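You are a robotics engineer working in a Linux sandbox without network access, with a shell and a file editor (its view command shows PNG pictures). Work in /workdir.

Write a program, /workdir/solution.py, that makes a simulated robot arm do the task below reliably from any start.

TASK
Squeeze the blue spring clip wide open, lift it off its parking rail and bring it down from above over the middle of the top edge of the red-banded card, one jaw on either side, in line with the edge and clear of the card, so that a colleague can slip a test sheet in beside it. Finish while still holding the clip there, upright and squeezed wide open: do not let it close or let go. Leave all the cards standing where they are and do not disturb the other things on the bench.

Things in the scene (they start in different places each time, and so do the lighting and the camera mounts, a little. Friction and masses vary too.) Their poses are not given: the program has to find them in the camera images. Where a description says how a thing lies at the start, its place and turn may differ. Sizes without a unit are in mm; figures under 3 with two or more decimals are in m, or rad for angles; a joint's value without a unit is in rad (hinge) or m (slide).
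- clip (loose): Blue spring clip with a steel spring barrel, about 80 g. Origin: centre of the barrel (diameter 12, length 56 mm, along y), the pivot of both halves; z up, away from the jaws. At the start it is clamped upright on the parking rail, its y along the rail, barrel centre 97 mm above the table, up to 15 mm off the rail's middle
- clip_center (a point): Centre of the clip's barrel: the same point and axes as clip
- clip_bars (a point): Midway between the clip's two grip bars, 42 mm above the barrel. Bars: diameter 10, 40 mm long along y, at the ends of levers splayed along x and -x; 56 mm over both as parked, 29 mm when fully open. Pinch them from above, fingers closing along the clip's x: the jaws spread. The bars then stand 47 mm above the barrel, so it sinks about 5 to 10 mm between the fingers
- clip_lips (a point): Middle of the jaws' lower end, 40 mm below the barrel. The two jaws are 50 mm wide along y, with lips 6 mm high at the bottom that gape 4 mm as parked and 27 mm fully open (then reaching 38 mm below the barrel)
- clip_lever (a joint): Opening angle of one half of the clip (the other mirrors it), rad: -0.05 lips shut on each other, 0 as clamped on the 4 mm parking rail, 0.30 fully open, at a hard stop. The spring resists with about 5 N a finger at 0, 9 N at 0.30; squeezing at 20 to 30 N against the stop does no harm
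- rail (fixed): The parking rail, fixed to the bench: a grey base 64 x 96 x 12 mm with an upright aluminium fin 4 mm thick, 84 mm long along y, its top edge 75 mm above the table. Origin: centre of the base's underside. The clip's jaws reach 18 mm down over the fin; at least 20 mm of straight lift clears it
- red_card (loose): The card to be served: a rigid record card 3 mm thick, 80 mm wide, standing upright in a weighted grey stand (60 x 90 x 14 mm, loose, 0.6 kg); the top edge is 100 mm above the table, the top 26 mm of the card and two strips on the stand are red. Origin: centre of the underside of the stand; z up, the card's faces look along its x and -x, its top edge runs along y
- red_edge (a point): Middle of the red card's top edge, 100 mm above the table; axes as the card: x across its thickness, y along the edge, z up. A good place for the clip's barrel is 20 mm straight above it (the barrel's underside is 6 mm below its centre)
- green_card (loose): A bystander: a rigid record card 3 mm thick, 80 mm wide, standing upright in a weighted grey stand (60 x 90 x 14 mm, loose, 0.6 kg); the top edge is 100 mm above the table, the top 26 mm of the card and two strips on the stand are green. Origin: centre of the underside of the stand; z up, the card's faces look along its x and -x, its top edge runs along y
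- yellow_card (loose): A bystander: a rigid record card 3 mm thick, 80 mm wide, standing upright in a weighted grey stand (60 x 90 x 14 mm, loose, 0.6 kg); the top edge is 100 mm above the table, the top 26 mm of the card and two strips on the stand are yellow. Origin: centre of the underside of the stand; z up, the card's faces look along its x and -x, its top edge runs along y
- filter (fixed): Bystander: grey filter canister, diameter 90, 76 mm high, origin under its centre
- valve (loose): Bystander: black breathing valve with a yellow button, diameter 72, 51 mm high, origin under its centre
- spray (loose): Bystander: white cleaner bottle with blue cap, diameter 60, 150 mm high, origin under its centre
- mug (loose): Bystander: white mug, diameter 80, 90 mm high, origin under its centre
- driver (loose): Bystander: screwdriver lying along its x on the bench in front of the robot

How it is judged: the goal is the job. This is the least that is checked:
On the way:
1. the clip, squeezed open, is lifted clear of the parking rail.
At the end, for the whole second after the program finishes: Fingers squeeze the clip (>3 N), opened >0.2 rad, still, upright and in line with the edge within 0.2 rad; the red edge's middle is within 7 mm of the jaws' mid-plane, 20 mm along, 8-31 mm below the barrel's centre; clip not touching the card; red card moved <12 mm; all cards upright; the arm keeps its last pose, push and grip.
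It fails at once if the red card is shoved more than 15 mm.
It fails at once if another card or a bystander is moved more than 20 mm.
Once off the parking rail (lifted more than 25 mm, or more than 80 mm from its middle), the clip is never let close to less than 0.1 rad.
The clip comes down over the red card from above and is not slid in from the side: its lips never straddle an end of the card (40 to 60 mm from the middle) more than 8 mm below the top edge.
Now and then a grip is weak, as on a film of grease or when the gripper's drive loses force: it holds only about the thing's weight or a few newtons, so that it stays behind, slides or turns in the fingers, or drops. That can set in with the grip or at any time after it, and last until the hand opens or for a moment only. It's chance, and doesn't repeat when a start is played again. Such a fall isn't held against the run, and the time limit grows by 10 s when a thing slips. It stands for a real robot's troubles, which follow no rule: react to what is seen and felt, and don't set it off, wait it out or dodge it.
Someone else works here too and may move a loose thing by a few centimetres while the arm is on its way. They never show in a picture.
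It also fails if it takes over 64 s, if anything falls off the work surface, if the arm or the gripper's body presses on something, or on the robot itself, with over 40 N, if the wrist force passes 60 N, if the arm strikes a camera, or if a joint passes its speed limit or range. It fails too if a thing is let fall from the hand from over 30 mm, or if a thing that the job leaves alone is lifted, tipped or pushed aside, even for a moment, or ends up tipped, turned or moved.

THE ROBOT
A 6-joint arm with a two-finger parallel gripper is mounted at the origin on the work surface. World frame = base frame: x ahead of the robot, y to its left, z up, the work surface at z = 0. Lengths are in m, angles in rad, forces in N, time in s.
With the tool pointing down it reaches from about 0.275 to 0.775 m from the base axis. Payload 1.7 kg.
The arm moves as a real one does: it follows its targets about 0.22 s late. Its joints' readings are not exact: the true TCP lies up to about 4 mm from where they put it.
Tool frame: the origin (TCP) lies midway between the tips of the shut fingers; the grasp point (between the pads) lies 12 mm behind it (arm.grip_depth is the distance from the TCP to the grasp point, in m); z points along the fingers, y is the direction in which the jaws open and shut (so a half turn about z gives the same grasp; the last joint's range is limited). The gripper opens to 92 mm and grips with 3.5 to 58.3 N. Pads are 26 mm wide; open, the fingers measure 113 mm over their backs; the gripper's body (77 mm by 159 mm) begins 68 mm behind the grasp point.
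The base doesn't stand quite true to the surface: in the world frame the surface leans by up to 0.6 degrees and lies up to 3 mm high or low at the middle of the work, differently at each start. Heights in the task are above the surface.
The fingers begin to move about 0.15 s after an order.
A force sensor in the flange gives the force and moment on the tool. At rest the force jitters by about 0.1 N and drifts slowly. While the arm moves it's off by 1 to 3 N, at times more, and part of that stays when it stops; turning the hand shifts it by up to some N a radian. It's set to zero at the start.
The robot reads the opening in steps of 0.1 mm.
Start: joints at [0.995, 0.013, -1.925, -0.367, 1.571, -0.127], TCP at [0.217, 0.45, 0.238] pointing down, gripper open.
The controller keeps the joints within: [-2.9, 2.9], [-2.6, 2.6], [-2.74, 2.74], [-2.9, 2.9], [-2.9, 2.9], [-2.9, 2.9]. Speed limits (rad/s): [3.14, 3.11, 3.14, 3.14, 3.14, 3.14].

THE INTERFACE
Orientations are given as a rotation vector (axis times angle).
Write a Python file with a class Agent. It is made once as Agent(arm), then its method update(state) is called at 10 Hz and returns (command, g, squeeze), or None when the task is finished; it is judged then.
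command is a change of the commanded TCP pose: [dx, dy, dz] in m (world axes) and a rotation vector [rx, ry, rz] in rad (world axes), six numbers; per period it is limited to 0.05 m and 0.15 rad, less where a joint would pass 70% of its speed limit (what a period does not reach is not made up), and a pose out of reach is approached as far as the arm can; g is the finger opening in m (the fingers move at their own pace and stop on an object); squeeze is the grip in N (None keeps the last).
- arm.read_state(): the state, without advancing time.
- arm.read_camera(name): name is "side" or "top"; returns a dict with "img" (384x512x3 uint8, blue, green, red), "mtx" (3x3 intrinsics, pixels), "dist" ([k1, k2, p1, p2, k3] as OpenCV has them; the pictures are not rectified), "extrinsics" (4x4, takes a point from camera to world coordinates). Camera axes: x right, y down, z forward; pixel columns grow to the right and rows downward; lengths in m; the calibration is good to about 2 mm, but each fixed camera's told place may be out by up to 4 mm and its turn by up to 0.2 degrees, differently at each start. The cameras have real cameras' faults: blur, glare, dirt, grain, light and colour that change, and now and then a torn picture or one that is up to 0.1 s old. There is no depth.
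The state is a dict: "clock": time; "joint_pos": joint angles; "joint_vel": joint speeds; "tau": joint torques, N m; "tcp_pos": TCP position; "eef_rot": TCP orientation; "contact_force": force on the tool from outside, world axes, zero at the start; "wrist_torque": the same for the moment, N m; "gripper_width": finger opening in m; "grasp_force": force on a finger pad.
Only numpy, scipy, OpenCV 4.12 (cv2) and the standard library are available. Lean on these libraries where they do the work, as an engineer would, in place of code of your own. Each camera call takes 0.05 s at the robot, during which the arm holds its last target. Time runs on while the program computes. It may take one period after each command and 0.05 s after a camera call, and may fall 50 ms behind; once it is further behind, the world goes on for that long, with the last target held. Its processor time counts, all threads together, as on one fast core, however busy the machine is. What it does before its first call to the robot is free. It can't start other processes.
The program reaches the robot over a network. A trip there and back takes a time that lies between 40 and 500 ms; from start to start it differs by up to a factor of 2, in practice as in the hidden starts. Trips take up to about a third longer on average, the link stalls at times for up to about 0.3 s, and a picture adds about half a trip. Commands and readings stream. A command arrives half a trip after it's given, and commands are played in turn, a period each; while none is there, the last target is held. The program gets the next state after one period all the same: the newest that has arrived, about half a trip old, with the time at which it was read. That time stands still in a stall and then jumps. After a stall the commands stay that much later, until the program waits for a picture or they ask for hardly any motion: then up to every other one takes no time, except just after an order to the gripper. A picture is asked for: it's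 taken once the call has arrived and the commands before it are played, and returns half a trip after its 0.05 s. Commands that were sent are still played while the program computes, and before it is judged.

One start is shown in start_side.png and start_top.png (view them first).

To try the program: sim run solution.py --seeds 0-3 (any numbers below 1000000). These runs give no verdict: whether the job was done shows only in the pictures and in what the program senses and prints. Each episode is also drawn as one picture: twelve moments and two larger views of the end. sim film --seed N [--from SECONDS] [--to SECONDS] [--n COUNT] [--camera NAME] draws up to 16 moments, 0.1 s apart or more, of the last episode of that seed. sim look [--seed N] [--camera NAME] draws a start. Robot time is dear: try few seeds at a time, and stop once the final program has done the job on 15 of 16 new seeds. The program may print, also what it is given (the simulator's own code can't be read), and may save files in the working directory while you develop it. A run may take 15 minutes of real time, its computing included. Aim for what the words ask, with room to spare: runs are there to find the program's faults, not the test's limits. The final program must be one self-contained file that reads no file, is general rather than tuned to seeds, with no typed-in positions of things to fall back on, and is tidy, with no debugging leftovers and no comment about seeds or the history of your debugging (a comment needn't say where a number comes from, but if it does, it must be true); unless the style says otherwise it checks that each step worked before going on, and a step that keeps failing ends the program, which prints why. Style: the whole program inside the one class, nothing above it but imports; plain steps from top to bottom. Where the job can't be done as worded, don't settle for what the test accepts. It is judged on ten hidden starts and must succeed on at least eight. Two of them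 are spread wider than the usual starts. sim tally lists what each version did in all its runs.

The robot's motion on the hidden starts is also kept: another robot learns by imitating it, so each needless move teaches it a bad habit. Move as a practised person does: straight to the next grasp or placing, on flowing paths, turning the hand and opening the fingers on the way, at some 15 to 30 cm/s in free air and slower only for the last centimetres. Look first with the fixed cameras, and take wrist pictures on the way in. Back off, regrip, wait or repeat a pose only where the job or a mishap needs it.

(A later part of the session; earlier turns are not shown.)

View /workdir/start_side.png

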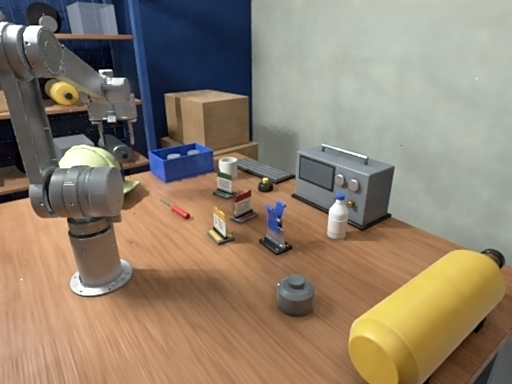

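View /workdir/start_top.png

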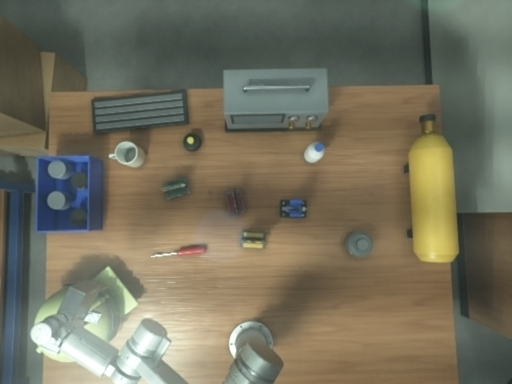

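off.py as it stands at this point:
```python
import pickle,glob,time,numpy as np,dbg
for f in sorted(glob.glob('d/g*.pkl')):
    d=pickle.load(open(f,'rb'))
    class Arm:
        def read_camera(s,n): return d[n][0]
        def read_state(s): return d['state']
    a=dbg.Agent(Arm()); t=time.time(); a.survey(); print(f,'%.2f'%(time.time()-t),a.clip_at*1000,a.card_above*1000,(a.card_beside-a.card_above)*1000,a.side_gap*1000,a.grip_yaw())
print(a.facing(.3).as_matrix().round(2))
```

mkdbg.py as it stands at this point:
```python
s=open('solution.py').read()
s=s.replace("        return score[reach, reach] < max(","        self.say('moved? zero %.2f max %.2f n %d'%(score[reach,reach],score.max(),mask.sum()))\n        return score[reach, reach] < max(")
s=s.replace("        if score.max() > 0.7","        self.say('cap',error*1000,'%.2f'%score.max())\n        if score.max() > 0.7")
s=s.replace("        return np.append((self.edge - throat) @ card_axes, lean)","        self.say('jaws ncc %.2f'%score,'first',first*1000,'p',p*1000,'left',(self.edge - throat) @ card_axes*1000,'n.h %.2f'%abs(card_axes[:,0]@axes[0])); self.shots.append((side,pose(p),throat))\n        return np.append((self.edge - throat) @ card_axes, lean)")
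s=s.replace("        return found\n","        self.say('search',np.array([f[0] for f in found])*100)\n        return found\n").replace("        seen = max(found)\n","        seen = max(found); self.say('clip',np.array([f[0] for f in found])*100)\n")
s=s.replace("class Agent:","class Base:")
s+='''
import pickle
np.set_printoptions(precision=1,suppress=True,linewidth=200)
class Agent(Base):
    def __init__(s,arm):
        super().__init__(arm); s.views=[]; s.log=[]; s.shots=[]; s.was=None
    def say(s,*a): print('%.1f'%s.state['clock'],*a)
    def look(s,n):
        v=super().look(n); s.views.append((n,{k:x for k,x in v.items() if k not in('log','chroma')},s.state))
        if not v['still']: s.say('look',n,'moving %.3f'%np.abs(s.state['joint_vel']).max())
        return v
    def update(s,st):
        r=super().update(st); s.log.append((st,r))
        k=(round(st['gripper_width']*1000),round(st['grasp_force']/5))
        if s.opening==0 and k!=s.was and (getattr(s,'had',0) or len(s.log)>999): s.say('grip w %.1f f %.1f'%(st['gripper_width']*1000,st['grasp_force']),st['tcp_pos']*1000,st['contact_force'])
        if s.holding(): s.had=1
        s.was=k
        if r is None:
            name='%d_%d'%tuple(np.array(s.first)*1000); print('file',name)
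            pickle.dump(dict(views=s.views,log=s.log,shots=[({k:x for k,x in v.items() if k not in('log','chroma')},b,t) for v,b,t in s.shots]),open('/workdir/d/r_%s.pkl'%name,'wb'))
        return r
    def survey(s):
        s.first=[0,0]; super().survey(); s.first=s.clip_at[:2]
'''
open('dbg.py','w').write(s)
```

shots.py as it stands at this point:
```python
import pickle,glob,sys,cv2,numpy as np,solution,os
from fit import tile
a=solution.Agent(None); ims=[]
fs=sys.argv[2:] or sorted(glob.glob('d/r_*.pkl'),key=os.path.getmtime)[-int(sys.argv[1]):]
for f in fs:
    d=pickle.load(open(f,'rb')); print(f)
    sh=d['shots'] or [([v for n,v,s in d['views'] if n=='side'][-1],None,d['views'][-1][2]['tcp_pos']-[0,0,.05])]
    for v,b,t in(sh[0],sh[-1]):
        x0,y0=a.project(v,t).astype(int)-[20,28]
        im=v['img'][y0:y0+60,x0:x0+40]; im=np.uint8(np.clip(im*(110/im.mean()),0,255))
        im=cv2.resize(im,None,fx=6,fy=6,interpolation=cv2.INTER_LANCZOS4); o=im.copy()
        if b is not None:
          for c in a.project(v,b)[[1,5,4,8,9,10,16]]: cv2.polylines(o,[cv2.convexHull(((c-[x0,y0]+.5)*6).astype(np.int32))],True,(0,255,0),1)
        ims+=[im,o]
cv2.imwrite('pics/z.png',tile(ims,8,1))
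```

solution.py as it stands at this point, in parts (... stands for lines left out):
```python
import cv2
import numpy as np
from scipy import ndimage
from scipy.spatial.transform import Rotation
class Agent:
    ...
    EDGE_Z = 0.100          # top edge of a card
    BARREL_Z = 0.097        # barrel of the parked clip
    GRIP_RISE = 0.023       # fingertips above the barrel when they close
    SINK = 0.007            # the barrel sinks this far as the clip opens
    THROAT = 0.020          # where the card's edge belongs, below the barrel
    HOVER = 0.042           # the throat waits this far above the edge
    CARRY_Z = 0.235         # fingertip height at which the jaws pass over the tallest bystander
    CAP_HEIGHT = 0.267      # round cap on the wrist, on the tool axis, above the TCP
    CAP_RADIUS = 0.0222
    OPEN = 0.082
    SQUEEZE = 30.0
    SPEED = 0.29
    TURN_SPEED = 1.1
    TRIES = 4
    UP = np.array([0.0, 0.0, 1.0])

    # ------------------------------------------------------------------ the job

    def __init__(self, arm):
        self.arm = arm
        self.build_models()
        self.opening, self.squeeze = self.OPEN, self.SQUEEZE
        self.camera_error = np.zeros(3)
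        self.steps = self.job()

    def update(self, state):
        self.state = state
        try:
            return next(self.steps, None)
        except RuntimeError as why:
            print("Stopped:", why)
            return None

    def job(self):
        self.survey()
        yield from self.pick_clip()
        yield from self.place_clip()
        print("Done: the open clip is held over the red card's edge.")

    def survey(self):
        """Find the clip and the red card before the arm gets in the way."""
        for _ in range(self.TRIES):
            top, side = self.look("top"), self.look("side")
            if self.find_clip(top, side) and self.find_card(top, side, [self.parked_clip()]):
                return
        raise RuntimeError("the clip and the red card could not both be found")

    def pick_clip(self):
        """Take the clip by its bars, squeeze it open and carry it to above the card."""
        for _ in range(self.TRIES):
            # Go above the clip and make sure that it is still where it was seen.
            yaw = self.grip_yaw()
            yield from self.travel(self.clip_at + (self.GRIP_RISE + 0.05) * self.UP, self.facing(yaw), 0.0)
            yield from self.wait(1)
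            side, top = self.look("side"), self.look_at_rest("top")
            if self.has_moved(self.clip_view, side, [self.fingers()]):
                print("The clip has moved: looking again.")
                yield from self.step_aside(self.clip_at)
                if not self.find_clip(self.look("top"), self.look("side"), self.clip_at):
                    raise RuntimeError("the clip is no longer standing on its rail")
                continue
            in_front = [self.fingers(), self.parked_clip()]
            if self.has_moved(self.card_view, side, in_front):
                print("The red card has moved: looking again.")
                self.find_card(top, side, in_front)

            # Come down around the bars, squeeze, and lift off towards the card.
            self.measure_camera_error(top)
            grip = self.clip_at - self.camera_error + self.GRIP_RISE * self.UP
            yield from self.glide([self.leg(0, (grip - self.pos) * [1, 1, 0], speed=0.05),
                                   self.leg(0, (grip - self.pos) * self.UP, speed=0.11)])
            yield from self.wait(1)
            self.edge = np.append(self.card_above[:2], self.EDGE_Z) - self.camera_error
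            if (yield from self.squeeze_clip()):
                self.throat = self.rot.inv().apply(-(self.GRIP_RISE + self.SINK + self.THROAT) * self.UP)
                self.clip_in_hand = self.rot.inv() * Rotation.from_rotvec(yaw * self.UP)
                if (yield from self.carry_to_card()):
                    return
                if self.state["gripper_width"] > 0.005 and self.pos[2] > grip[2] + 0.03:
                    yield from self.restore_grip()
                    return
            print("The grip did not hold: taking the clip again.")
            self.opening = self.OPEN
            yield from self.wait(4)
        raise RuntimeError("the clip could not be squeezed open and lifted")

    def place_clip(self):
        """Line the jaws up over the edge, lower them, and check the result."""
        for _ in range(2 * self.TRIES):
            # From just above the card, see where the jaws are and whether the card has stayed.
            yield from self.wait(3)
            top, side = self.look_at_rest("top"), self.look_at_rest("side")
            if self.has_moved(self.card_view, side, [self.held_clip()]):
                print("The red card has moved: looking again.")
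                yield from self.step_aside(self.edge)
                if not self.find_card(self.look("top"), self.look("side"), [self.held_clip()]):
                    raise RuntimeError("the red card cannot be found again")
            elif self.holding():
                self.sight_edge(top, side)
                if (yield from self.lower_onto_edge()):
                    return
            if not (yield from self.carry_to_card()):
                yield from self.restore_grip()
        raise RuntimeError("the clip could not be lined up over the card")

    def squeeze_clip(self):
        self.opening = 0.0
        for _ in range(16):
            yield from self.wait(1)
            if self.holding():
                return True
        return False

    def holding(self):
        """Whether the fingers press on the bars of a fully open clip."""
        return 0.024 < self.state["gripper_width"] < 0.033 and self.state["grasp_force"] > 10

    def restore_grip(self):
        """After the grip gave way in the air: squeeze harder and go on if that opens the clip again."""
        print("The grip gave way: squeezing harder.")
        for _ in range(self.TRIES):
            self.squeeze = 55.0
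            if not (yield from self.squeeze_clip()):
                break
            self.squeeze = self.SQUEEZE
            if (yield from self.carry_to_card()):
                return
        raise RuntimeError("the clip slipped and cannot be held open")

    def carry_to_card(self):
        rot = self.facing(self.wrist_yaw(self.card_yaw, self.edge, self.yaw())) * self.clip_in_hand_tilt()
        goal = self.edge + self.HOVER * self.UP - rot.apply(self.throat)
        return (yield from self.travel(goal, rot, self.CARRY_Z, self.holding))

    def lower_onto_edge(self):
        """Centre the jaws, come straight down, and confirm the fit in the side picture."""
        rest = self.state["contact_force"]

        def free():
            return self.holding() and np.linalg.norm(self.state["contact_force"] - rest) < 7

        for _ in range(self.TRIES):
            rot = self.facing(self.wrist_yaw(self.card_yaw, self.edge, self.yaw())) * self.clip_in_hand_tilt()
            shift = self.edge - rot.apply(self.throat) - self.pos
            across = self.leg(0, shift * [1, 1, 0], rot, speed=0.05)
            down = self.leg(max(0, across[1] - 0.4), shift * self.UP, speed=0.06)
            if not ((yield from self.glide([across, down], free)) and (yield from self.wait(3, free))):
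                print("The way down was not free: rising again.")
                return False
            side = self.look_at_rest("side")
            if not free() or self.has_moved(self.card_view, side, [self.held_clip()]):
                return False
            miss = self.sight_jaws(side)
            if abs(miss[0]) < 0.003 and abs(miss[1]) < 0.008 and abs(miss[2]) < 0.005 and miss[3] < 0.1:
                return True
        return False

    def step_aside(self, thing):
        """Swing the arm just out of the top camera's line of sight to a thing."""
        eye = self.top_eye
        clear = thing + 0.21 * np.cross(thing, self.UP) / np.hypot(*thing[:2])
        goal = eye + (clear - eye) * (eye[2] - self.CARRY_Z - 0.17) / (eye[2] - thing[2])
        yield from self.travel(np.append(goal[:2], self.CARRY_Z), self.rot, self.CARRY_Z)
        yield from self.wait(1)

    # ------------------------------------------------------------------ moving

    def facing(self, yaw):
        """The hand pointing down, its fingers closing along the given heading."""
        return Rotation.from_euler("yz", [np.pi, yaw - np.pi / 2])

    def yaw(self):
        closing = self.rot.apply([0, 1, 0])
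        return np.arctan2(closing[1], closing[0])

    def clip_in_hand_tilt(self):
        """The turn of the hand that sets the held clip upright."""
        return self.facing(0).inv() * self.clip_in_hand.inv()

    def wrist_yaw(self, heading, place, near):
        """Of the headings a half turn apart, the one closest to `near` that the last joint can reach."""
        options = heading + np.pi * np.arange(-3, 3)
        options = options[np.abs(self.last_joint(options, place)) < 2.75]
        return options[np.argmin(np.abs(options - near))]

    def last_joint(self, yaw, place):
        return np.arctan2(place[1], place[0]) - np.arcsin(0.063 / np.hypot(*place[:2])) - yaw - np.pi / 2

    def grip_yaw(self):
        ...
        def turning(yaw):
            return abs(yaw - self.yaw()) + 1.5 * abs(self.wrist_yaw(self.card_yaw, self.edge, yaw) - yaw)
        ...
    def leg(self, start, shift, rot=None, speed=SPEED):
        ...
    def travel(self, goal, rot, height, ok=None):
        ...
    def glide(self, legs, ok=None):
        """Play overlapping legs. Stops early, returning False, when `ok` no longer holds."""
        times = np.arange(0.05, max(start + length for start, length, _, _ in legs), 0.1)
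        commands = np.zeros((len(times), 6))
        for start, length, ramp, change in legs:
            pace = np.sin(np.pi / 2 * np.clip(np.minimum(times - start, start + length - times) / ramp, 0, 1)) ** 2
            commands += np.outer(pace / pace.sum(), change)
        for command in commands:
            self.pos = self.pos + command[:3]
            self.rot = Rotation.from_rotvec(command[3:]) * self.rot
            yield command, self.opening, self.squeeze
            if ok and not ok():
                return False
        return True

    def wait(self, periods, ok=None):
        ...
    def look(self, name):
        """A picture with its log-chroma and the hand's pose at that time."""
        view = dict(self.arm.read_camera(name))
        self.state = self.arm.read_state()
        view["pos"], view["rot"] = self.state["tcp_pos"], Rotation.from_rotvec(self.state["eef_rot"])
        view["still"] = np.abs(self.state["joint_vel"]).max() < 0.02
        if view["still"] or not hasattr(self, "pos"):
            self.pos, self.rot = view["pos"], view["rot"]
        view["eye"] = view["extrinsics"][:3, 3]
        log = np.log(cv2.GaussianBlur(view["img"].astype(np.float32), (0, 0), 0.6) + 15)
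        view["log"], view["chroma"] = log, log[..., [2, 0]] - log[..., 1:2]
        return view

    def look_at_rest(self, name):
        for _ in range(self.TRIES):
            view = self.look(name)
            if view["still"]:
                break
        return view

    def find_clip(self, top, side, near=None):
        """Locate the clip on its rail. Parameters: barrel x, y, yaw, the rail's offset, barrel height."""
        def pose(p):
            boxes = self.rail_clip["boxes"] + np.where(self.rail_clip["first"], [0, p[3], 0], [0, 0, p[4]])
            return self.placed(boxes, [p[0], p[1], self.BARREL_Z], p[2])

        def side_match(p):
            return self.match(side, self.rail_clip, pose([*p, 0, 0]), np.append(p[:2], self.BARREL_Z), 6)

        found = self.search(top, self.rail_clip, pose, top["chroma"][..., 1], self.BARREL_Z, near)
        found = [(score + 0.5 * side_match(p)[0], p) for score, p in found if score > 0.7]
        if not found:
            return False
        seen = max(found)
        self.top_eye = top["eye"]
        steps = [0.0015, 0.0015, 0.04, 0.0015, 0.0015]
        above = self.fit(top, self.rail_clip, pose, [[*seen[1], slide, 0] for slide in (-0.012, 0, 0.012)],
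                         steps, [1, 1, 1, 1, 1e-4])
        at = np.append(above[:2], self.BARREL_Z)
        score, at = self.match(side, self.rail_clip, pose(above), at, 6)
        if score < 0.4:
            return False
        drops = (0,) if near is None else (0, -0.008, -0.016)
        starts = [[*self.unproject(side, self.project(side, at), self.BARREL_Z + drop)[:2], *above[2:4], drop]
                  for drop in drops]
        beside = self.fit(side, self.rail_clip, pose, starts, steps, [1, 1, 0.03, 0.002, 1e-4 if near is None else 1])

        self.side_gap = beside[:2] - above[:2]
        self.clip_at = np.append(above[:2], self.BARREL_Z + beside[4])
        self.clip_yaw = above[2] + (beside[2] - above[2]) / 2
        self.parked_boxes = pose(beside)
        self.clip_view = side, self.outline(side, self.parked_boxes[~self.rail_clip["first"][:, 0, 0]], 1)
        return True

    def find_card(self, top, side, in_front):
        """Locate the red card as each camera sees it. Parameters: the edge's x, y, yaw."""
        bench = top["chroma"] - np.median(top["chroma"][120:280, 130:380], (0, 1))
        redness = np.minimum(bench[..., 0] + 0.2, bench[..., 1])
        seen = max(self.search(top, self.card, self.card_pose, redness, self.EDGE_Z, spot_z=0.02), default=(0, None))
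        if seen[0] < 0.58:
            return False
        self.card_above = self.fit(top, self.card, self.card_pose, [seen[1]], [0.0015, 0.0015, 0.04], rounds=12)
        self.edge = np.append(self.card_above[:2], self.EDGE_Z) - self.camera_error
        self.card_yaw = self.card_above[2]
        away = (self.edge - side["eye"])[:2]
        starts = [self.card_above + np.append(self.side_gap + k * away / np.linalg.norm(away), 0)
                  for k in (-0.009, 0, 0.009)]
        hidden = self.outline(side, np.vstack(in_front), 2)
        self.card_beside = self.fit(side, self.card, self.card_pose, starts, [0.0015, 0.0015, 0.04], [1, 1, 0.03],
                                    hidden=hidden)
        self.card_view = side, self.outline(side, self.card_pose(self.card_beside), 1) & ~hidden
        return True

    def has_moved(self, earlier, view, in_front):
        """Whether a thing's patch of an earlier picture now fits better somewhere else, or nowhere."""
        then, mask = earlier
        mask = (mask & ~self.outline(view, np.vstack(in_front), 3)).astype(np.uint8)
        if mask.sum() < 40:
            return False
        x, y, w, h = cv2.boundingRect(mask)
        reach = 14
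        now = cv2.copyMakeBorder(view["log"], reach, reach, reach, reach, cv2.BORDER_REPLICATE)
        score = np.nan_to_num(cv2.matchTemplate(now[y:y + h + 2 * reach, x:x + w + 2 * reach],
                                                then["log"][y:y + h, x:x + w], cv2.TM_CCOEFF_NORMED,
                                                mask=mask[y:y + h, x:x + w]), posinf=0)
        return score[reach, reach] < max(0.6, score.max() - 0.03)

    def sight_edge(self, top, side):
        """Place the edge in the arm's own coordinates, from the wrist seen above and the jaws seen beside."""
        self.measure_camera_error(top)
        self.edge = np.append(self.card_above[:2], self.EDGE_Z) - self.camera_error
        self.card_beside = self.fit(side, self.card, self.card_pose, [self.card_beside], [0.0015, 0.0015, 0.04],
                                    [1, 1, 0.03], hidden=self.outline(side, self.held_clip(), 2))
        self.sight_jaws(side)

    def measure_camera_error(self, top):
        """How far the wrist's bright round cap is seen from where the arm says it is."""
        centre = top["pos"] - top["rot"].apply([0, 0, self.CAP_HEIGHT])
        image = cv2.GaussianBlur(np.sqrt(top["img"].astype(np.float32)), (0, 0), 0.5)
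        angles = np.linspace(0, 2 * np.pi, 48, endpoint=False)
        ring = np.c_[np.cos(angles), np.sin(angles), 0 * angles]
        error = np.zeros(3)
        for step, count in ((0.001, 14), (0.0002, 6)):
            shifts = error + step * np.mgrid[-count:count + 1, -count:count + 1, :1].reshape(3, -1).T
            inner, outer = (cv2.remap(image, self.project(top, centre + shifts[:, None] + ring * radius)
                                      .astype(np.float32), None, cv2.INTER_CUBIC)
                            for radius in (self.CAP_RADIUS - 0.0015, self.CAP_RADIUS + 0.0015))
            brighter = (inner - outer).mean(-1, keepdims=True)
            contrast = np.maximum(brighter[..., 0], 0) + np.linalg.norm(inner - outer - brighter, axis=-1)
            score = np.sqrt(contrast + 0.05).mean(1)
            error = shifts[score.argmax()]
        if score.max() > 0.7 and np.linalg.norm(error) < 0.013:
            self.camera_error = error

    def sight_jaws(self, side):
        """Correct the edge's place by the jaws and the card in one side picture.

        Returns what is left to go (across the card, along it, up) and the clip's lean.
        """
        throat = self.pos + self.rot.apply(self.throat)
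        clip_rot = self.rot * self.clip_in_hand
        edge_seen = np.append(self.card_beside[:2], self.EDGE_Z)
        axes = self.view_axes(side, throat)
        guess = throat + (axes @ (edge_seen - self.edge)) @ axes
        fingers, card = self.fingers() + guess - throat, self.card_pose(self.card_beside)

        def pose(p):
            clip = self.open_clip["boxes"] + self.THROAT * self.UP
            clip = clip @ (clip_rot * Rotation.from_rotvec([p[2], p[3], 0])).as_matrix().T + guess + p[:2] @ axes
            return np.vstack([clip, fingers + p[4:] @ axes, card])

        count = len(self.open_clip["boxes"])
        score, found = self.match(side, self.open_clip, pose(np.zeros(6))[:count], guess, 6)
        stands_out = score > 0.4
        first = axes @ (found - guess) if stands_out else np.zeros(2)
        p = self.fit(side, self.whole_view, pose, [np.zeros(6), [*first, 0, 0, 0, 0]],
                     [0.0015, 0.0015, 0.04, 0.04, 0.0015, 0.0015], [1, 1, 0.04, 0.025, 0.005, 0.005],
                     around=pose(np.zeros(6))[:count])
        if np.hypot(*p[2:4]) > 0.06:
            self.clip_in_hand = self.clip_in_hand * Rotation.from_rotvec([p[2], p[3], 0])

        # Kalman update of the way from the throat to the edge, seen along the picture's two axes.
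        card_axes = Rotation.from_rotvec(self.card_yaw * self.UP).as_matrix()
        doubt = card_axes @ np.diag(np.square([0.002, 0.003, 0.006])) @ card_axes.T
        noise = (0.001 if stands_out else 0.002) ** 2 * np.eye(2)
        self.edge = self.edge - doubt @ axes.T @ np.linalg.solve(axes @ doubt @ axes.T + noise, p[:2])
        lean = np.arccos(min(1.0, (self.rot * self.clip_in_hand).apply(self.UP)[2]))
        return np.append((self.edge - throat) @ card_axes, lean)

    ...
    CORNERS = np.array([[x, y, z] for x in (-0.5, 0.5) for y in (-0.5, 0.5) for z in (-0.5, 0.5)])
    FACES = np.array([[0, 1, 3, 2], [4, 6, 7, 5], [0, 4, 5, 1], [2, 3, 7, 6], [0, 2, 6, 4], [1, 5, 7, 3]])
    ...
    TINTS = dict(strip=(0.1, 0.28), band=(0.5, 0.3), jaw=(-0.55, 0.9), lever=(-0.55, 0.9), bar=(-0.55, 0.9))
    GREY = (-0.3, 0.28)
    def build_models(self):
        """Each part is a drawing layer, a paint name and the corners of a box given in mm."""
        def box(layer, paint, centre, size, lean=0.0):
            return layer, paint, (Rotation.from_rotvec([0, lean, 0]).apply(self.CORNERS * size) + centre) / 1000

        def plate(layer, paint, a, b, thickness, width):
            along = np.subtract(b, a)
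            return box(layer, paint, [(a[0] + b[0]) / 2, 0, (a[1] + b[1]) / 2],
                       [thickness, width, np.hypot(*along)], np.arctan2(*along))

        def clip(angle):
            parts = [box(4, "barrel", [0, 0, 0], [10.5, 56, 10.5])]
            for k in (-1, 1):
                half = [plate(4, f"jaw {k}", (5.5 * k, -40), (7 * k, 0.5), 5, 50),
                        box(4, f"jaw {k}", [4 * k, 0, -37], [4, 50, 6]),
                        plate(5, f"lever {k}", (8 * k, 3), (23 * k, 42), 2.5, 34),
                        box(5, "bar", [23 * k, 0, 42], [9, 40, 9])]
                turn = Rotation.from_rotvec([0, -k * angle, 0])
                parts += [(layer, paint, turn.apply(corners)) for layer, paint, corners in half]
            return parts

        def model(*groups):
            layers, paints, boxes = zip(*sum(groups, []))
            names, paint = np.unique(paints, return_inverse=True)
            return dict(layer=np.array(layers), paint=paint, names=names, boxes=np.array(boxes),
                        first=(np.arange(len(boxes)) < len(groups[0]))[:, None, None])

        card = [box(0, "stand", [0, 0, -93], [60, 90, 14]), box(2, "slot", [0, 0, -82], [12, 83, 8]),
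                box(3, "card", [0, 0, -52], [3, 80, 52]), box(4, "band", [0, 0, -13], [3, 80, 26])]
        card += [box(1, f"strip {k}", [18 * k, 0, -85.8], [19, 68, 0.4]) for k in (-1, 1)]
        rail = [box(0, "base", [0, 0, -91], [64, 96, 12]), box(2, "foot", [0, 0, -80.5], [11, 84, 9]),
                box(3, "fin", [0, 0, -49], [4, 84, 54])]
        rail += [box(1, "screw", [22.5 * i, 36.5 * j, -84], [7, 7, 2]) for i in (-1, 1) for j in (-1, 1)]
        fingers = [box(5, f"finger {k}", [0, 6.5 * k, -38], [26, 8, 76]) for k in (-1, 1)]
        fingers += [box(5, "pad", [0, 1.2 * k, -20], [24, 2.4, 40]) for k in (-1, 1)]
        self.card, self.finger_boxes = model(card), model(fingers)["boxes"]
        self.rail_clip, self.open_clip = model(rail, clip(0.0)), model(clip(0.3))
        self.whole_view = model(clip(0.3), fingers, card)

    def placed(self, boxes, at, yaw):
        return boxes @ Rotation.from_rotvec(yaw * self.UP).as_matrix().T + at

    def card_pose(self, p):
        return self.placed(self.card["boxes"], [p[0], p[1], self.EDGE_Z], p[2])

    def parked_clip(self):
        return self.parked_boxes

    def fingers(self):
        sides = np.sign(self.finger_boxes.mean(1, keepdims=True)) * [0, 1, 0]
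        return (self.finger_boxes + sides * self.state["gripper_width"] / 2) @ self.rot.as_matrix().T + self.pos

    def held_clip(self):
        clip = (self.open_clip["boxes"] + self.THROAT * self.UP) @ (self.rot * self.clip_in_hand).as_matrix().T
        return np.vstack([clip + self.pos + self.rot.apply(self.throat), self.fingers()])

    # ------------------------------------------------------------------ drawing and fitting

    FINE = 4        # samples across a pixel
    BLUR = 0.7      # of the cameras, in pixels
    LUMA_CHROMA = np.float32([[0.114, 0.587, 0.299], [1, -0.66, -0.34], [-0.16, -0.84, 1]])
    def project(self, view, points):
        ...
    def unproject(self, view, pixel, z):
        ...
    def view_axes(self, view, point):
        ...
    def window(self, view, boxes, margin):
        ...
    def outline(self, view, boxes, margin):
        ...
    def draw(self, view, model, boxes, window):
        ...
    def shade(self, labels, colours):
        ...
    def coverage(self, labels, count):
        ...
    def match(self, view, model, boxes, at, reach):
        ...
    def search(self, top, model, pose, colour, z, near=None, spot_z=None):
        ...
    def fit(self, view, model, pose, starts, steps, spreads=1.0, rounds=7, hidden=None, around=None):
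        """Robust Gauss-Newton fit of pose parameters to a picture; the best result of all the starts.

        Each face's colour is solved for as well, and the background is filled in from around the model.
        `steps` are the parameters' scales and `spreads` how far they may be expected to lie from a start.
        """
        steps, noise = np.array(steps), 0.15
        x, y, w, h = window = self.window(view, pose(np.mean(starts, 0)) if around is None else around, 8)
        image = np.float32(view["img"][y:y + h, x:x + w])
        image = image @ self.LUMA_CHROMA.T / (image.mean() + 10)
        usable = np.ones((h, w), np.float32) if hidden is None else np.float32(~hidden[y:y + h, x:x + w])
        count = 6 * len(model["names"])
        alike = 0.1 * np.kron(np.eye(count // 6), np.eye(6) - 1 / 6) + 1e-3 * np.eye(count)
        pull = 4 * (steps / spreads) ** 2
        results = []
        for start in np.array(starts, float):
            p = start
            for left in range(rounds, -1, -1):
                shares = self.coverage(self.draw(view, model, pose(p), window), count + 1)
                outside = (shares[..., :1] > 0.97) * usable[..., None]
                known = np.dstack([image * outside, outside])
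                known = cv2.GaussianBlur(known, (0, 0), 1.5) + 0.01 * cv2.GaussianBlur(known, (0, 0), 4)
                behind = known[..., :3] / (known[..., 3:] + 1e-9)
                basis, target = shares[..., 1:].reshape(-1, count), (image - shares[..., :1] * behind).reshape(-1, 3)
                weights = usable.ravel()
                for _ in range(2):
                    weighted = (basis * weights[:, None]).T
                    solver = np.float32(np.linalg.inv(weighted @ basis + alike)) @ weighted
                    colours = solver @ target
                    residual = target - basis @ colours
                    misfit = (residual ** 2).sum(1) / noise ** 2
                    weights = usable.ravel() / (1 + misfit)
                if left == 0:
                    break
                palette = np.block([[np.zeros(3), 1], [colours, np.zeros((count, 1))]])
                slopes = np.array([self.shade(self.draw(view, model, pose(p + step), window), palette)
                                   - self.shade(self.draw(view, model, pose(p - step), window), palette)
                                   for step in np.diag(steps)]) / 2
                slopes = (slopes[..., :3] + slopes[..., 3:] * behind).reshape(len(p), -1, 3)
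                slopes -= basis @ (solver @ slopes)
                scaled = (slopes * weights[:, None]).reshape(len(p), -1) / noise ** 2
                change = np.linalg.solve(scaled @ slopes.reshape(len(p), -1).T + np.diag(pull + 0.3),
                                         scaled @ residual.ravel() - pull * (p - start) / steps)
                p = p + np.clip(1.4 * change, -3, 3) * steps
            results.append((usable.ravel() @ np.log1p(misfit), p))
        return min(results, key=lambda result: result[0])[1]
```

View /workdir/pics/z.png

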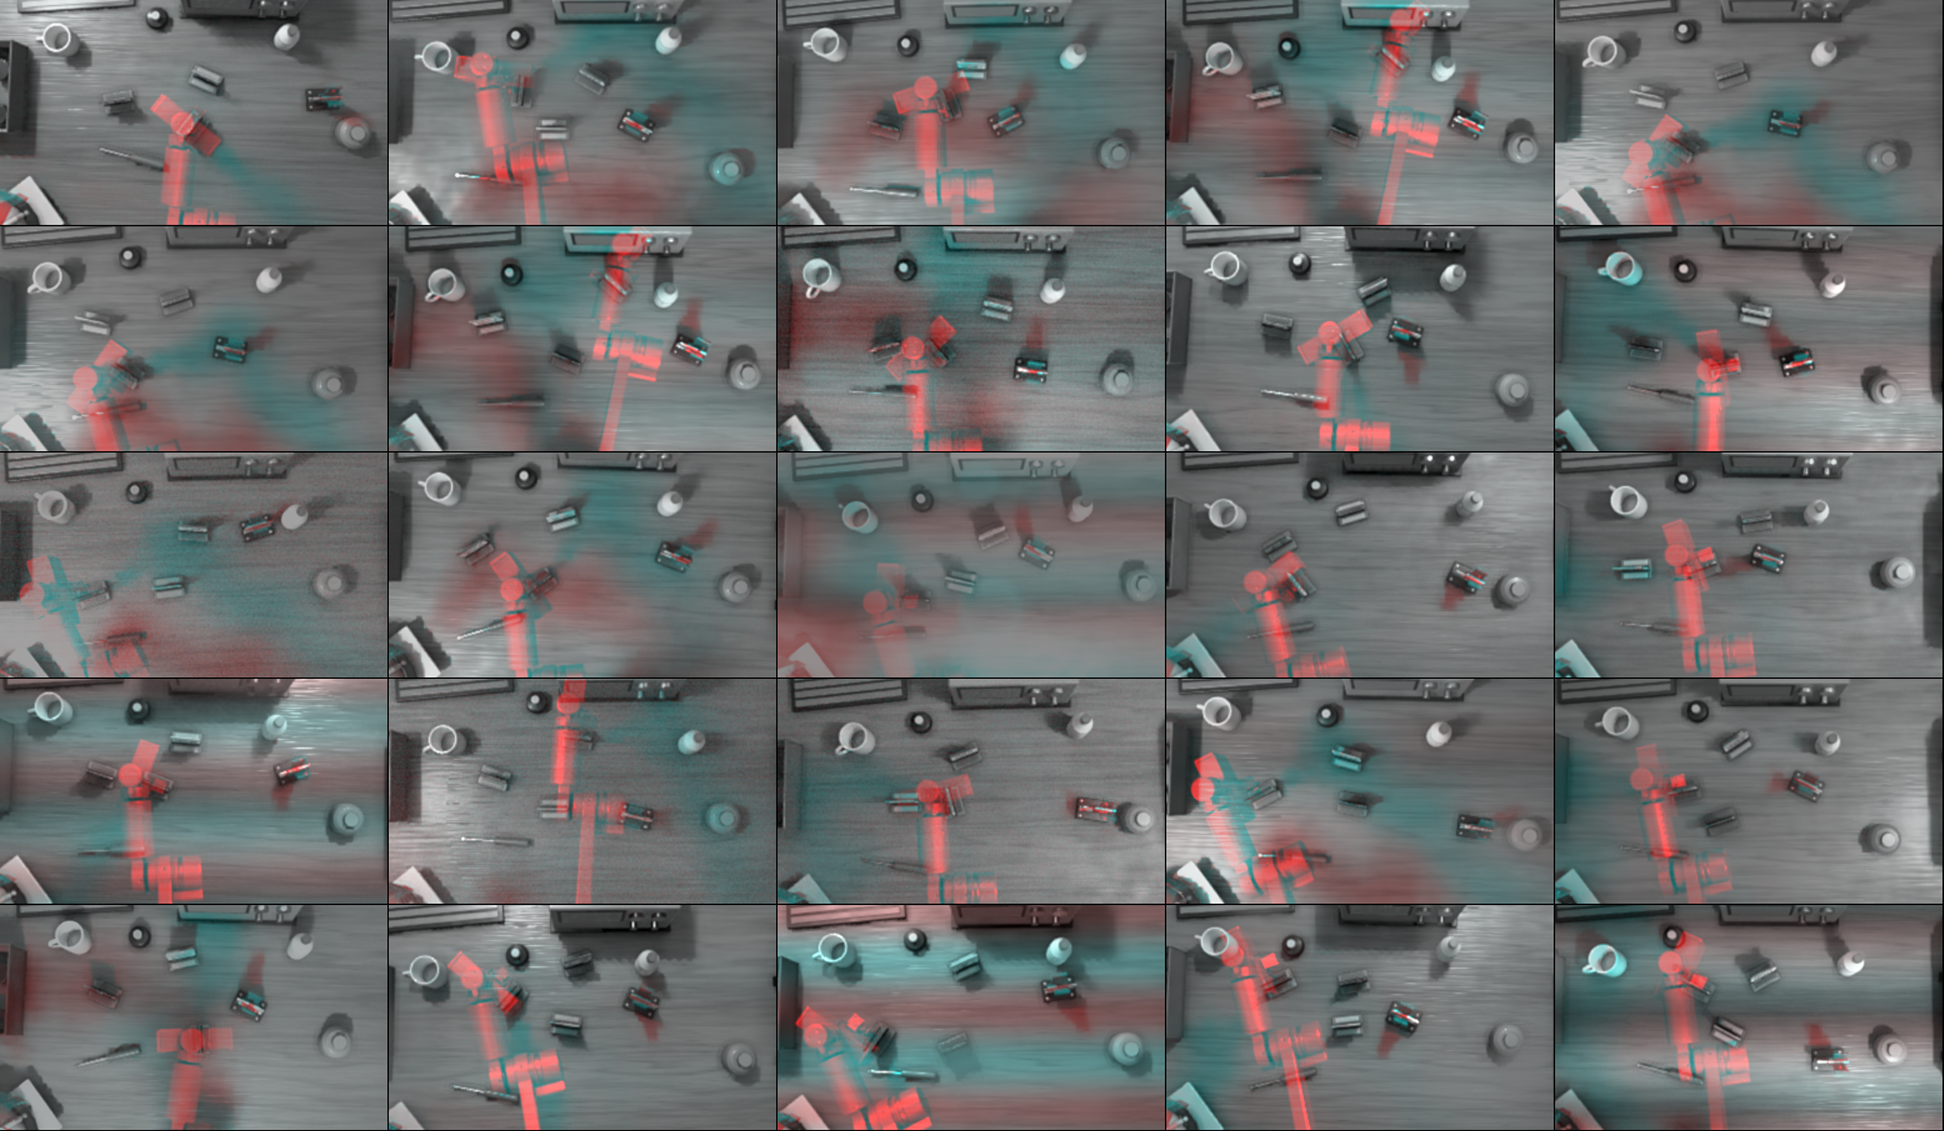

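```bash
cd /workdir; cat > ed2.py <<'E'
s=open('solution.py').read()
def rep(a,b):
    global s
    assert s.count(a)==1,(s.count(a),a); s=s.replace(a,b)
def span(a,b,new):
    global s
    i=s.index(a); j=s.index(b,i); s=s[:i]+new+s[j:]
span('    OPEN = 0.082','    SPEED =','''    SHOULDER = 0.063        # the tool passes this far beside the base axis
    OPEN = 0.082
    SQUEEZE = 30.0
    FIRM_SQUEEZE = 50.0     # only once the clip has slipped
''')
span('    def __init__','    def update','''    def __init__(self, arm):
        self.arm = arm
        self.build_models()
        self.state = arm.read_state()
        self.pos, self.rot = self.state["tcp_pos"], Rotation.from_rotvec(self.state["eef_rot"])
        self.opening, self.squeeze = self.OPEN, self.SQUEEZE
        self.camera_error = np.zeros(3)     # where the top camera sees a point, less where the arm has it
        self.steps = self.job()

''')
span('    def survey','    # ------------------------------------------------------------------ moving','''    def survey(self):
        """Find the clip and the red card before the arm gets in the way."""
        for _ in range(self.TRIES):
            top, side = self.look("top"), self.look("side")
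            self.top_eye = top["eye"]
            if self.find_clip(top, side) and self.find_card(top, side, self.parked_clip):
                return
        raise RuntimeError("the clip and the red card could not both be found")

    def pick_clip(self):
        """Take the clip by its bars, squeeze it open and carry it to above the card."""
        for _ in range(self.TRIES + 1):
            # Go above the clip and make sure that things are still where they were seen.
            yaw = self.grip_yaw()
            yield from self.travel(self.clip_at + (self.GRIP_RISE + 0.05) * self.UP, self.facing(yaw), 0.0)
            yield from self.wait(1)
            side, top = self.look("side"), self.look_at_rest("top")
            if self.has_moved(self.clip_view, side, self.hand()):
                print("The clip has moved: looking again.")
                yield from self.step_aside(self.clip_at)
                if not self.find_clip(self.look("top"), self.look("side"), self.clip_at):
                    raise RuntimeError("the clip is no longer standing on its rail")
                continue
            in_front = np.vstack([self.hand(), self.parked_clip])
            if self.has_moved(self.card_view, side, in_front):
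                print("The red card has moved: looking again.")
                self.find_card(top, side, in_front)

            # Come down centred on the bars, or the clip would lean in the fingers.
            self.measure_camera_error(top)
            shift = self.clip_at - self.camera_error + self.GRIP_RISE * self.UP - self.pos
            yield from self.glide([self.leg(shift * [1, 1, 0], speed=0.05), self.leg(shift * self.UP, speed=0.11)])
            yield from self.wait(1)

            # Squeeze, and lift off towards the card.
            self.throat = np.array([0, 0, self.GRIP_RISE + self.SINK + self.THROAT])
            self.clip_in_hand = self.facing(0).inv()
            if (yield from self.squeeze_clip()) and (yield from self.carry_to_card()):
                return
            print("The grip did not hold: taking the clip again.")
            self.opening, self.squeeze = self.OPEN, self.SQUEEZE
            yield from self.wait(4)
        raise RuntimeError("the clip could not be squeezed open and lifted")

    def place_clip(self):
        """From just above the card, line the jaws up with the edge and lower them over it."""
        for _ in range(self.TRIES + 1):
            yield from self.wait(3)
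            top, side = self.look_at_rest("top"), self.look_at_rest("side")
            if self.has_moved(self.card_view, side, self.held_clip(), if_hidden=True):
                print("The red card may have moved: looking again.")
                yield from self.step_aside(self.edge)
                if not self.find_card(self.look("top"), self.look("side"), self.held_clip()):
                    raise RuntimeError("the red card cannot be found again")
            elif self.holding():
                self.measure_camera_error(top)
                self.fit_card_beside(side, self.held_clip())
                self.sight_jaws(side)
                if (yield from self.lower_onto_edge()):
                    return
                print("The clip did not settle over the edge: rising to try again.")
            if not (yield from self.carry_to_card()):
                raise RuntimeError("the clip has dropped out of the hand")
        raise RuntimeError("the clip could not be lined up over the card")

    def squeeze_clip(self):
        """Close the fingers. True once the clip is wide open between them."""
        self.opening = 0.0
        for _ in range(16):
            yield from self.wait(1)
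            if self.holding() or self.hand_empty():
                break
        return self.holding()

    def holding(self):
        return 0.024 < self.state["gripper_width"] < 0.033 and self.state["grasp_force"] > 10

    def hand_empty(self):
        return self.state["gripper_width"] < 0.003

    def carry_to_card(self):
        """Bring the jaws above the edge, minding the grip. False if the clip has left the hand."""
        for _ in range(self.TRIES):
            goal, rot = self.pose_on_edge()
            if (yield from self.travel(goal + self.HOVER * self.UP, rot, self.CARRY_Z, self.holding)):
                return True
            print("The grip gave way: squeezing harder.")
            self.squeeze = self.FIRM_SQUEEZE
            if not (yield from self.squeeze_clip()):
                break
        if not self.hand_empty():
            raise RuntimeError("the clip has slipped in the fingers and cannot be held open")
        return False

    def lower_onto_edge(self):
        """Centre the jaws, come straight down, and confirm the fit in the side picture."""
        rest = self.state["contact_force"]

        def free():
            return self.holding() and np.linalg.norm(self.state["contact_force"] - rest) < 7

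        for _ in range(self.TRIES):
            goal, rot = self.pose_on_edge()
            across = self.leg((goal - self.pos) * [1, 1, 0], rot, speed=0.05)
            down = self.leg((goal - self.pos) * self.UP, speed=0.06, start=across["length"] - 0.4)
            if not ((yield from self.glide([across, down], free)) and (yield from self.wait(3, free))):
                return False
            side = self.look_at_rest("side")
            if not free() or self.has_moved(self.card_view, side, self.held_clip()):
                return False
            if np.all(np.abs(self.sight_jaws(side)) < [0.003, 0.008, 0.005, 0.1]):
                return True
        return False

    def step_aside(self, thing):
        """Swing the arm just out of the top camera's line of sight to a thing."""
        eye, wrist_z = self.top_eye, self.CARRY_Z + 0.17
        clear = thing + 0.21 * np.cross(thing, self.UP) / np.hypot(*thing[:2])
        goal = np.append((eye + (clear - eye) * (eye[2] - wrist_z) / (eye[2] - thing[2]))[:2], self.CARRY_Z)
        swing = Rotation.from_rotvec((self.last_joint(0, goal) - self.last_joint(0, self.pos)) * self.UP)
        yield from self.travel(goal, swing * self.rot, self.CARRY_Z)
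        yield from self.wait(2)

''')
span('    def yaw(self)','    def wrist_yaw','''    def yaw(self):
        """The heading along which the fingers close, counted on with the last joint."""
        closing = self.rot.apply([0, 1, 0])
        yaw = np.arctan2(closing[1], closing[0])
        return yaw + 2 * np.pi * np.round(self.last_joint(yaw, self.pos) / (2 * np.pi))

    def pose_on_edge(self):
        """The hand's pose that has the clip upright and in line, with the edge in its throat."""
        yaw = self.wrist_yaw(self.card_above[2], self.edge, self.yaw())
        rot = Rotation.from_rotvec(yaw * self.UP) * self.clip_in_hand.inv()
        return self.edge - rot.apply(self.throat), rot

''')
rep('''        return np.arctan2(place[1], place[0]) - np.arcsin(0.063 / np.hypot(*place[:2])) - yaw - np.pi / 2
''','''        """The last joint's angle with the hand pointing down at a place."""
        return np.arctan2(place[1], place[0]) - np.arcsin(self.SHOULDER / np.hypot(*place[:2])) - yaw - np.pi / 2
''')
rep("self.wrist_yaw(self.card_yaw, self.edge, yaw)","self.wrist_yaw(self.card_above[2], self.edge, yaw)")
span('    def leg(','        for command in commands','''    def leg(self, shift, rot=None, speed=SPEED, start=0.0):
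        """A smooth stretch of motion: by `shift` and, if given, round to `rot`."""
        turn = np.zeros(3) if rot is None else (rot * self.rot.inv()).as_rotvec()
        cruise = max(np.linalg.norm(shift) / speed, np.linalg.norm(turn) / self.TURN_SPEED)
        ramp = np.clip(cruise, 0.2, 0.45)
        return dict(start=start, length=max(cruise, ramp) + ramp, ramp=ramp, change=np.r_[shift, turn])

    def travel(self, goal, rot, height, ok=None):
        """Rise, cross and come down in one flowing move; a long crossing is made above `height`."""
        shift = goal - self.pos
        peak = max(goal[2], self.pos[2], height if np.hypot(*shift[:2]) > 0.03 else 0)
        rise = self.leg((peak - self.pos[2]) * self.UP, speed=0.22)
        cross = self.leg(shift * [1, 1, 0], rot, start=0.55 * rise["length"] if peak > self.pos[2] + 0.02 else 0)
        drop = self.leg((goal[2] - peak) * self.UP, speed=0.15)
        drop["start"] = cross["start"] + max(0, cross["length"] + 0.2 - drop["length"])
        return (yield from self.glide([rise, cross, drop], ok))

    def glide(self, legs, ok=None):
        """Play overlapping legs. Stops early, returning False, when `ok` no longer holds."""
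        times = np.arange(0.05, max(leg["start"] + leg["length"] for leg in legs), 0.1)
        commands = np.zeros((len(times), 6))
        for leg in legs:
            from_an_end = np.minimum(times - leg["start"], leg["start"] + leg["length"] - times)
            pace = np.sin(np.pi / 2 * np.clip(from_an_end / leg["ramp"], 0, 1)) ** 2
            commands += np.outer(pace / pace.sum(), leg["change"])
''')
rep('if view["still"] or not hasattr(self, "pos"):','if view["still"]:')
rep('''        self.top_eye = top["eye"]
        steps''','''        steps''')
rep('''        self.parked_boxes = pose(beside)
        self.clip_view = side, self.outline(side, self.parked_boxes[~self.rail_clip["first"][:, 0, 0]], 1)
''','''        self.parked_clip = pose(beside)
        self.clip_view = side, self.outline(side, self.parked_clip[~self.rail_clip["first"].ravel()], 1)
''')
rep('''    def parked_clip(self):
        return self.parked_boxes

''','')
span('''        self.edge = np.append(self.card_above[:2], self.EDGE_Z) - self.camera_error
        self.card_yaw''','        x, y, w, h = cv2.boundingRect','''        self.edge = np.append(self.card_above[:2], self.EDGE_Z) - self.camera_error
        self.card_beside = self.card_above + np.append(self.side_gap, 0)
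        self.fit_card_beside(side, in_front)
        return True

    def fit_card_beside(self, side, in_front):
        """Refine where the side camera sees the card, and keep the picture to compare later ones with."""
        away = (self.edge - side["eye"]) * [1, 1, 0]
        starts = [self.card_beside + k * away / np.linalg.norm(away) for k in (0, -0.009, 0.009)]
        hidden = self.outline(side, in_front, 2)
        self.card_beside = self.fit(side, self.card, self.card_pose, starts, [0.0015, 0.0015, 0.04], [1, 1, 0.03],
                                    hidden=hidden)
        self.card_view = side, self.outline(side, self.card_pose(self.card_beside), 1) & ~hidden

    def has_moved(self, earlier, view, in_front, if_hidden=False):
        """Whether a thing's patch of an earlier picture now fits better somewhere else, or nowhere."""
        then, mask = earlier
        mask = (mask & ~self.outline(view, in_front, 3)).astype(np.uint8)
        if mask.sum() < 120:
            return if_hidden
''')
span('    def sight_edge','    def measure_camera_error','')
rep('''        """How far the wrist's bright round cap is seen from where the arm says it is."""''','''        """Tie the top camera to the arm by where it sees the bright round cap on the wrist."""''')
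rep('''            self.camera_error = error
''','''            self.camera_error = error
        self.edge = np.append(self.card_above[:2], self.EDGE_Z) - self.camera_error
''')
rep('''        """Correct the edge's place by the jaws and the card in one side picture.''','''        """Correct the aim by the jaws and the card in one side picture.''')
rep("        fingers, card = self.fingers() + guess - throat,","        fingers, card = self.hand()[:-2] + guess - throat,")
rep("        def pose(p):\n            clip = self.open","        def pose(p):\n            \"\"\"The clip's shift in the picture, its two leans, and the fingers' shift.\"\"\"\n            clip = self.open")
rep("[1, 1, 0.04, 0.025, 0.005, 0.005]","[0.005, 0.006, 0.04, 0.025, 0.005, 0.005]")
rep("Rotation.from_rotvec(self.card_yaw * self.UP)","Rotation.from_rotvec(self.card_above[2] * self.UP)")
span("        self.edge = self.edge - doubt @","        lean = np.arccos",'''        off = doubt @ axes.T @ np.linalg.solve(axes @ doubt @ axes.T + noise, p[:2])
        self.edge = self.edge - off * [1, 1, 0]
        self.throat = self.throat + self.rot.inv().apply(off * self.UP)
        if off[2] < -0.009:
            print("The clip has slid down in the fingers: squeezing harder.")
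            self.squeeze = self.FIRM_SQUEEZE
''')
rep("        return np.append((self.edge - throat) @ card_axes, lean)","        return np.append((self.edge - throat - off * self.UP) @ card_axes, lean)")
rep('''        self.card, self.finger_boxes = model(card), model(fingers)["boxes"]
''','''        body = [box(6, "body", [0, 0, -130], [77, 159, 108]), box(6, "body", [0, 0, -90], [130, 40, 50])]
        self.card, self.hand_model = model(card), model(fingers, body)
''')
span('    def fingers(self)','    def held_clip','''    def hand(self):
        """The fingers, pads and the two boxes of the gripper's body, as they stand now."""
        boxes = self.hand_model["boxes"]
        sides = np.sign(boxes.mean(1, keepdims=True)) * [0, 1, 0] * self.hand_model["first"]
        return (boxes + sides * self.state["gripper_width"] / 2) @ self.rot.as_matrix().T + self.pos

''')
rep("self.rot.apply(self.throat), self.fingers()])","self.rot.apply(self.throat), self.hand()])")
rep("how far they may be expected to lie from a start.","how far they may lie from the first start.")
rep('''        results = []
        for start in np.array(starts, float):
            p = start
''','''        starts, results = np.array(starts, float), []
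        for p in starts:
''')
rep("pull * (p - start) / steps","pull * (p - starts[0]) / steps")
rep("results.append((usable.ravel() @ np.log1p(misfit), p))","results.append((usable.ravel() @ np.log1p(misfit) + pull @ ((p - starts[0]) / steps) ** 2, p))")
rep("for slide in (-0.012, 0, 0.012)]","for slide in slides]")
rep("        steps = [0.0015, 0.0015, 0.04, 0.0015, 0.0015]\n","        steps = [0.0015, 0.0015, 0.04, 0.0015, 0.0015]\n        slides = (0, -0.012, 0.012) if near is None else (0, -0.012, 0.012, -0.024, 0.024, -0.036, 0.036)\n")
open('solution.py','w').write(s)
s=open('mkdbg.py').read()
s=s.replace('"        return np.append((self.edge - throat) @ card_axes, lean)"','"        return np.append((self.edge - throat - off"').replace('\\n        return np.append((self.edge - throat) @ card_axes, lean)"','\\n        return np.append((self.edge - throat - off"').replace("'left',(self.edge - throat)","'left',(self.edge - throat - off*self.UP)")
s=s.replace("self.say('clip',np.array([f[0] for f in found])*100)","self.say('clip',np.array([f[0] for f in found])*100)").replace("s.was=k","s.was=k").replace("round(st['gripper_width']*1000),","round(st['gripper_width']*300),")
s=s.replace('s=s.replace("class Agent:"','s=s.replace("        self.parked_clip = pose(beside)","        self.say(\'parked\',above*1000,beside*1000,\'%.2f\'%score)\\n        self.parked_clip = pose(beside)")\ns=s.replace("class Agent:"')
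open('mkdbg.py','w').write(s)
E
python ed2.py && python mkdbg.py && sed -i 's/solution.Agent(None)/object.__new__(solution.Agent)/' shots.py && python off.py | grep d/g
cat dbg.py > probe.py; cat >> probe.py <<'E'
Dbg=Agent
class Agent(Dbg):
    def job(s):
        yield from super().job()
        n=s.rot.apply([0,1,0]); p0=s.state['tcp_pos'].copy(); hits=[]
        for sg in(1,-1):
            yield from s.glide([s.leg(p0+sg*n*.003-s.state['tcp_pos'],speed=.03)]); yield from s.wait(10)
            F=[];X=[]
            for i in range(130):
                yield from s.glide([dict(start=0,length=.1,ramp=.05,change=np.r_[n*sg*.00015,0,0,0])])
                F.append(-sg*n@s.state['contact_force']); X.append(n@(s.state['tcp_pos']-p0))
                if i>14 and np.mean(F[-2:])-np.median(F[-14:-4])>.7: break
            hits.append(X[-2]*1000); print('F',np.array(F[::-3][::-1]))
        print('PROBE contacts',np.array(hits),'centre off %.1f'%np.mean(hits))
E
for s in 3 21 22 10; do sim run probe.py --seeds $s > o$s 2>&1 ; done; cat o3 o21 o22 o10 | grep -E "seed|jaws|F |PROBE|Stop|rror"
```

```text
d/g0_867.pkl 0.88 [ 480.4 -146.2   97. ] [ 578.   174.4 1460.1] [-0.8  3.3 34.4] [-4.2 -3. ] -0.4833440688211512
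d/g10_3613.pkl 0.95 [ 512.4 -284.8   97. ] [427.  118.9 657.8] [  3.3  13.4 -12.8] [1.8 3.7] -0.3557981485029571
d/g11_3718.pkl 0.82 [ 550.5 -160.9   97. ] [ 410.   190.4 3078. ] [ 4.7 -0.7  0.7] [6.6 1.1] -0.47639250643613895
d/g1_1258.pkl 1.01 [486.7 -90.9  97. ] [ 539.3   82.5 1879. ] [ -3.8 -13.8  18.6] [  1.7 -14.4] 0.4527026790547824
d/g2_1259.pkl 0.91 [ 487.  -299.5   97. ] [ 675.7  -74.4 2422.5] [ 2.3  2.  -9. ] [5.  1.9] -0.4240942472214666
d/g3_1257.pkl 0.94 [ 537.9 -354.9   97. ] [447.   30.6 921.1] [-6.  -9.7 -1.6] [-7.5 -5.9] 0.04802710390252311
d/g4_1255.pkl 0.83 [ 517.7 -279.3   97. ] [ 557.1  -67.6 2903.4] [  0.5   3.3 -17.1] [-4.6  0.5] -0.4138187796917645
d/g5_2382.pkl 0.97 [ 467.1 -107.8   97. ] [ 405.5  196.5 2505.5] [ 2.2  7.9 34.5] [ 0.  -1.6] -0.22799175378667957
d/g6_2487.pkl 0.96 [ 424.9 -175.4   97. ] [ 481.6   94.3 2314.4] [ 5.4  8.5 -5.6] [ 8.5 11.8] -0.1286905655741708
d/g7_2490.pkl 0.95 [531.4 -98.1  97. ] [ 484.5   56.9 2109.6] [-2.1  8.1 32. ] [0.4 6.8] -0.28695311768044807
d/g8_2493.pkl 0.99 [ 440.5 -154.9   97. ] [429.3  63.3 192.6] [-2.3 -8.5 -8.7] [-0.7 -4.8] 0.2858832212288025
d/g9_3519.pkl 1.05 [ 623.1 -172.5   97. ] [440.6 306.3 309.4] [-11.2  -2.  -10.8] [-11.   -2.7] 0.2709753053012449
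seed 3: ran (30.54 s, 1.02 s of it while the program computed)
    11.6 jaws ncc 0.59 first [-0. -0.] p [  0.8   0.3 -27.5   4.8  -1.2   1.2] left [ -2.1   2.4 -42.2] n.h 0.08
    13.9 jaws ncc 0.60 first [-0.2 -6.6] p [-1.2  1.1 11.3 -0.7 -1.1  1.8] left [-0.3 -1.3 -1.3] n.h 0.09
    F [1.5 2.  1.9 2.  1.8 1.6 1.5 1.1 1.5 1.4 1.3 1.4 2.3]
    F [-0.9 -1.  -0.9 -0.6 -0.6 -0.9 -0.7 -0.4 -0.5 -0.4 -0.6 -0.9 -1.  -0.4 -0.7 -0.7 -1.  -0.9 -0.5 -0.7 -0.8 -1.2 -1.1 -1.6 -1.5 -1.2 -0.5]
    PROBE contacts [  7.6 -13.1] centre off -2.8
seed 3 drawn, picture: /workdir/pics/film_43_3.png
seed 21: ran (29.03 s, 1.04 s of it while the program computed)
    10.2 jaws ncc 0.70 first [-3.9  0.2] p [-3.7  1.5 -4.6  1.  -2.5 -1.9] left [ -2.5  -0.8 -43.2] n.h 0.17
    12.3 jaws ncc 0.65 first [-0.4 -7.7] p [-0.8 -1.4  2.1  6.   0.3 -2. ] left [ 0.1 -0.7  1.3] n.h 0.17
    F [0.5 0.3 0.2 0.6 0.6 0.5 0.2 0.2 0.2 0.4 0.7 0.3 0.4 0.3 0.5 0.9 0.7 1.  0.9 0.7 0.8 1.  1.  0.8 0.5 1.  1.8]
    F [-0.  -0.1 -0.2 -0.4 -0.3 -0.4 -0.6 -0.4 -0.4 -0.5 -0.3  0.   0.6]
    PROBE contacts [14.  -7.1] centre off 3.4
seed 21 drawn, picture: /workdir/pics/film_44_21.png
seed 22: ran (29.25 s, 0.8 s of it while the program computed)
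    10.7 jaws ncc 0.43 first [23.8  2.2] p [ -2.7   0.4 -12.2  -7.5  -0.4   1.8] left [ -3.6  -0.1 -42.4] n.h 0.17
    12.7 jaws ncc 0.26 first [0. 0.] p [-0.4  1.4 -5.7 -4.   0.7  1.2] left [-0.  -0.3 -1.2] n.h 0.17
    F [-0.3  0.  -0.1 -0.3  0.3  0.4 -0.2 -0.5 -0.4 -0.  -0.5 -0.5 -0.1 -0.7 -0.4 -0.7 -0.6 -0.7 -0.7 -0.3 -0.4 -0.4  0.1  0.8]
    F [0.9 1.  0.5 0.8 1.  0.8 1.  0.9 1.2 1.  1.1 1.1 1.  1.  2. ]
    PROBE contacts [12.9 -8.1] centre off 2.4
seed 22 drawn, picture: /workdir/pics/film_45_22.png
seed 10: ran (29.22 s, 0.88 s of it while the program computed)
    10.4 jaws ncc 0.66 first [-0.2 -3.5] p [ 3.   0.3 -3.4 -7.9  1.7 -0.3] left [ -2.8   4.4 -42.4] n.h 0.43
    12.5 jaws ncc 0.74 first [-0.2 -3.5] p [-0.3 -0.3 18.9  1.1 -0.1 -1. ] left [ 0.1 -0.3  0.4] n.h 0.43
    F [1.  1.1 0.9 0.9 1.  0.9 1.4 1.1 1.  1.4 1.7 1.6 1.5 1.4 1.5 1.8 1.8 1.9 1.6 2.3 1.8 2.8]
    F [-1.  -0.8 -1.1 -0.8 -0.9 -0.7 -0.7 -0.7 -0.8 -0.6 -1.  -0.6 -0.5 -0.6 -0.8 -0.7  0.3]
    PROBE contacts [12.1 -9.1] centre off 1.5
seed 10 drawn, picture: /workdir/pics/film_46_10.png
```

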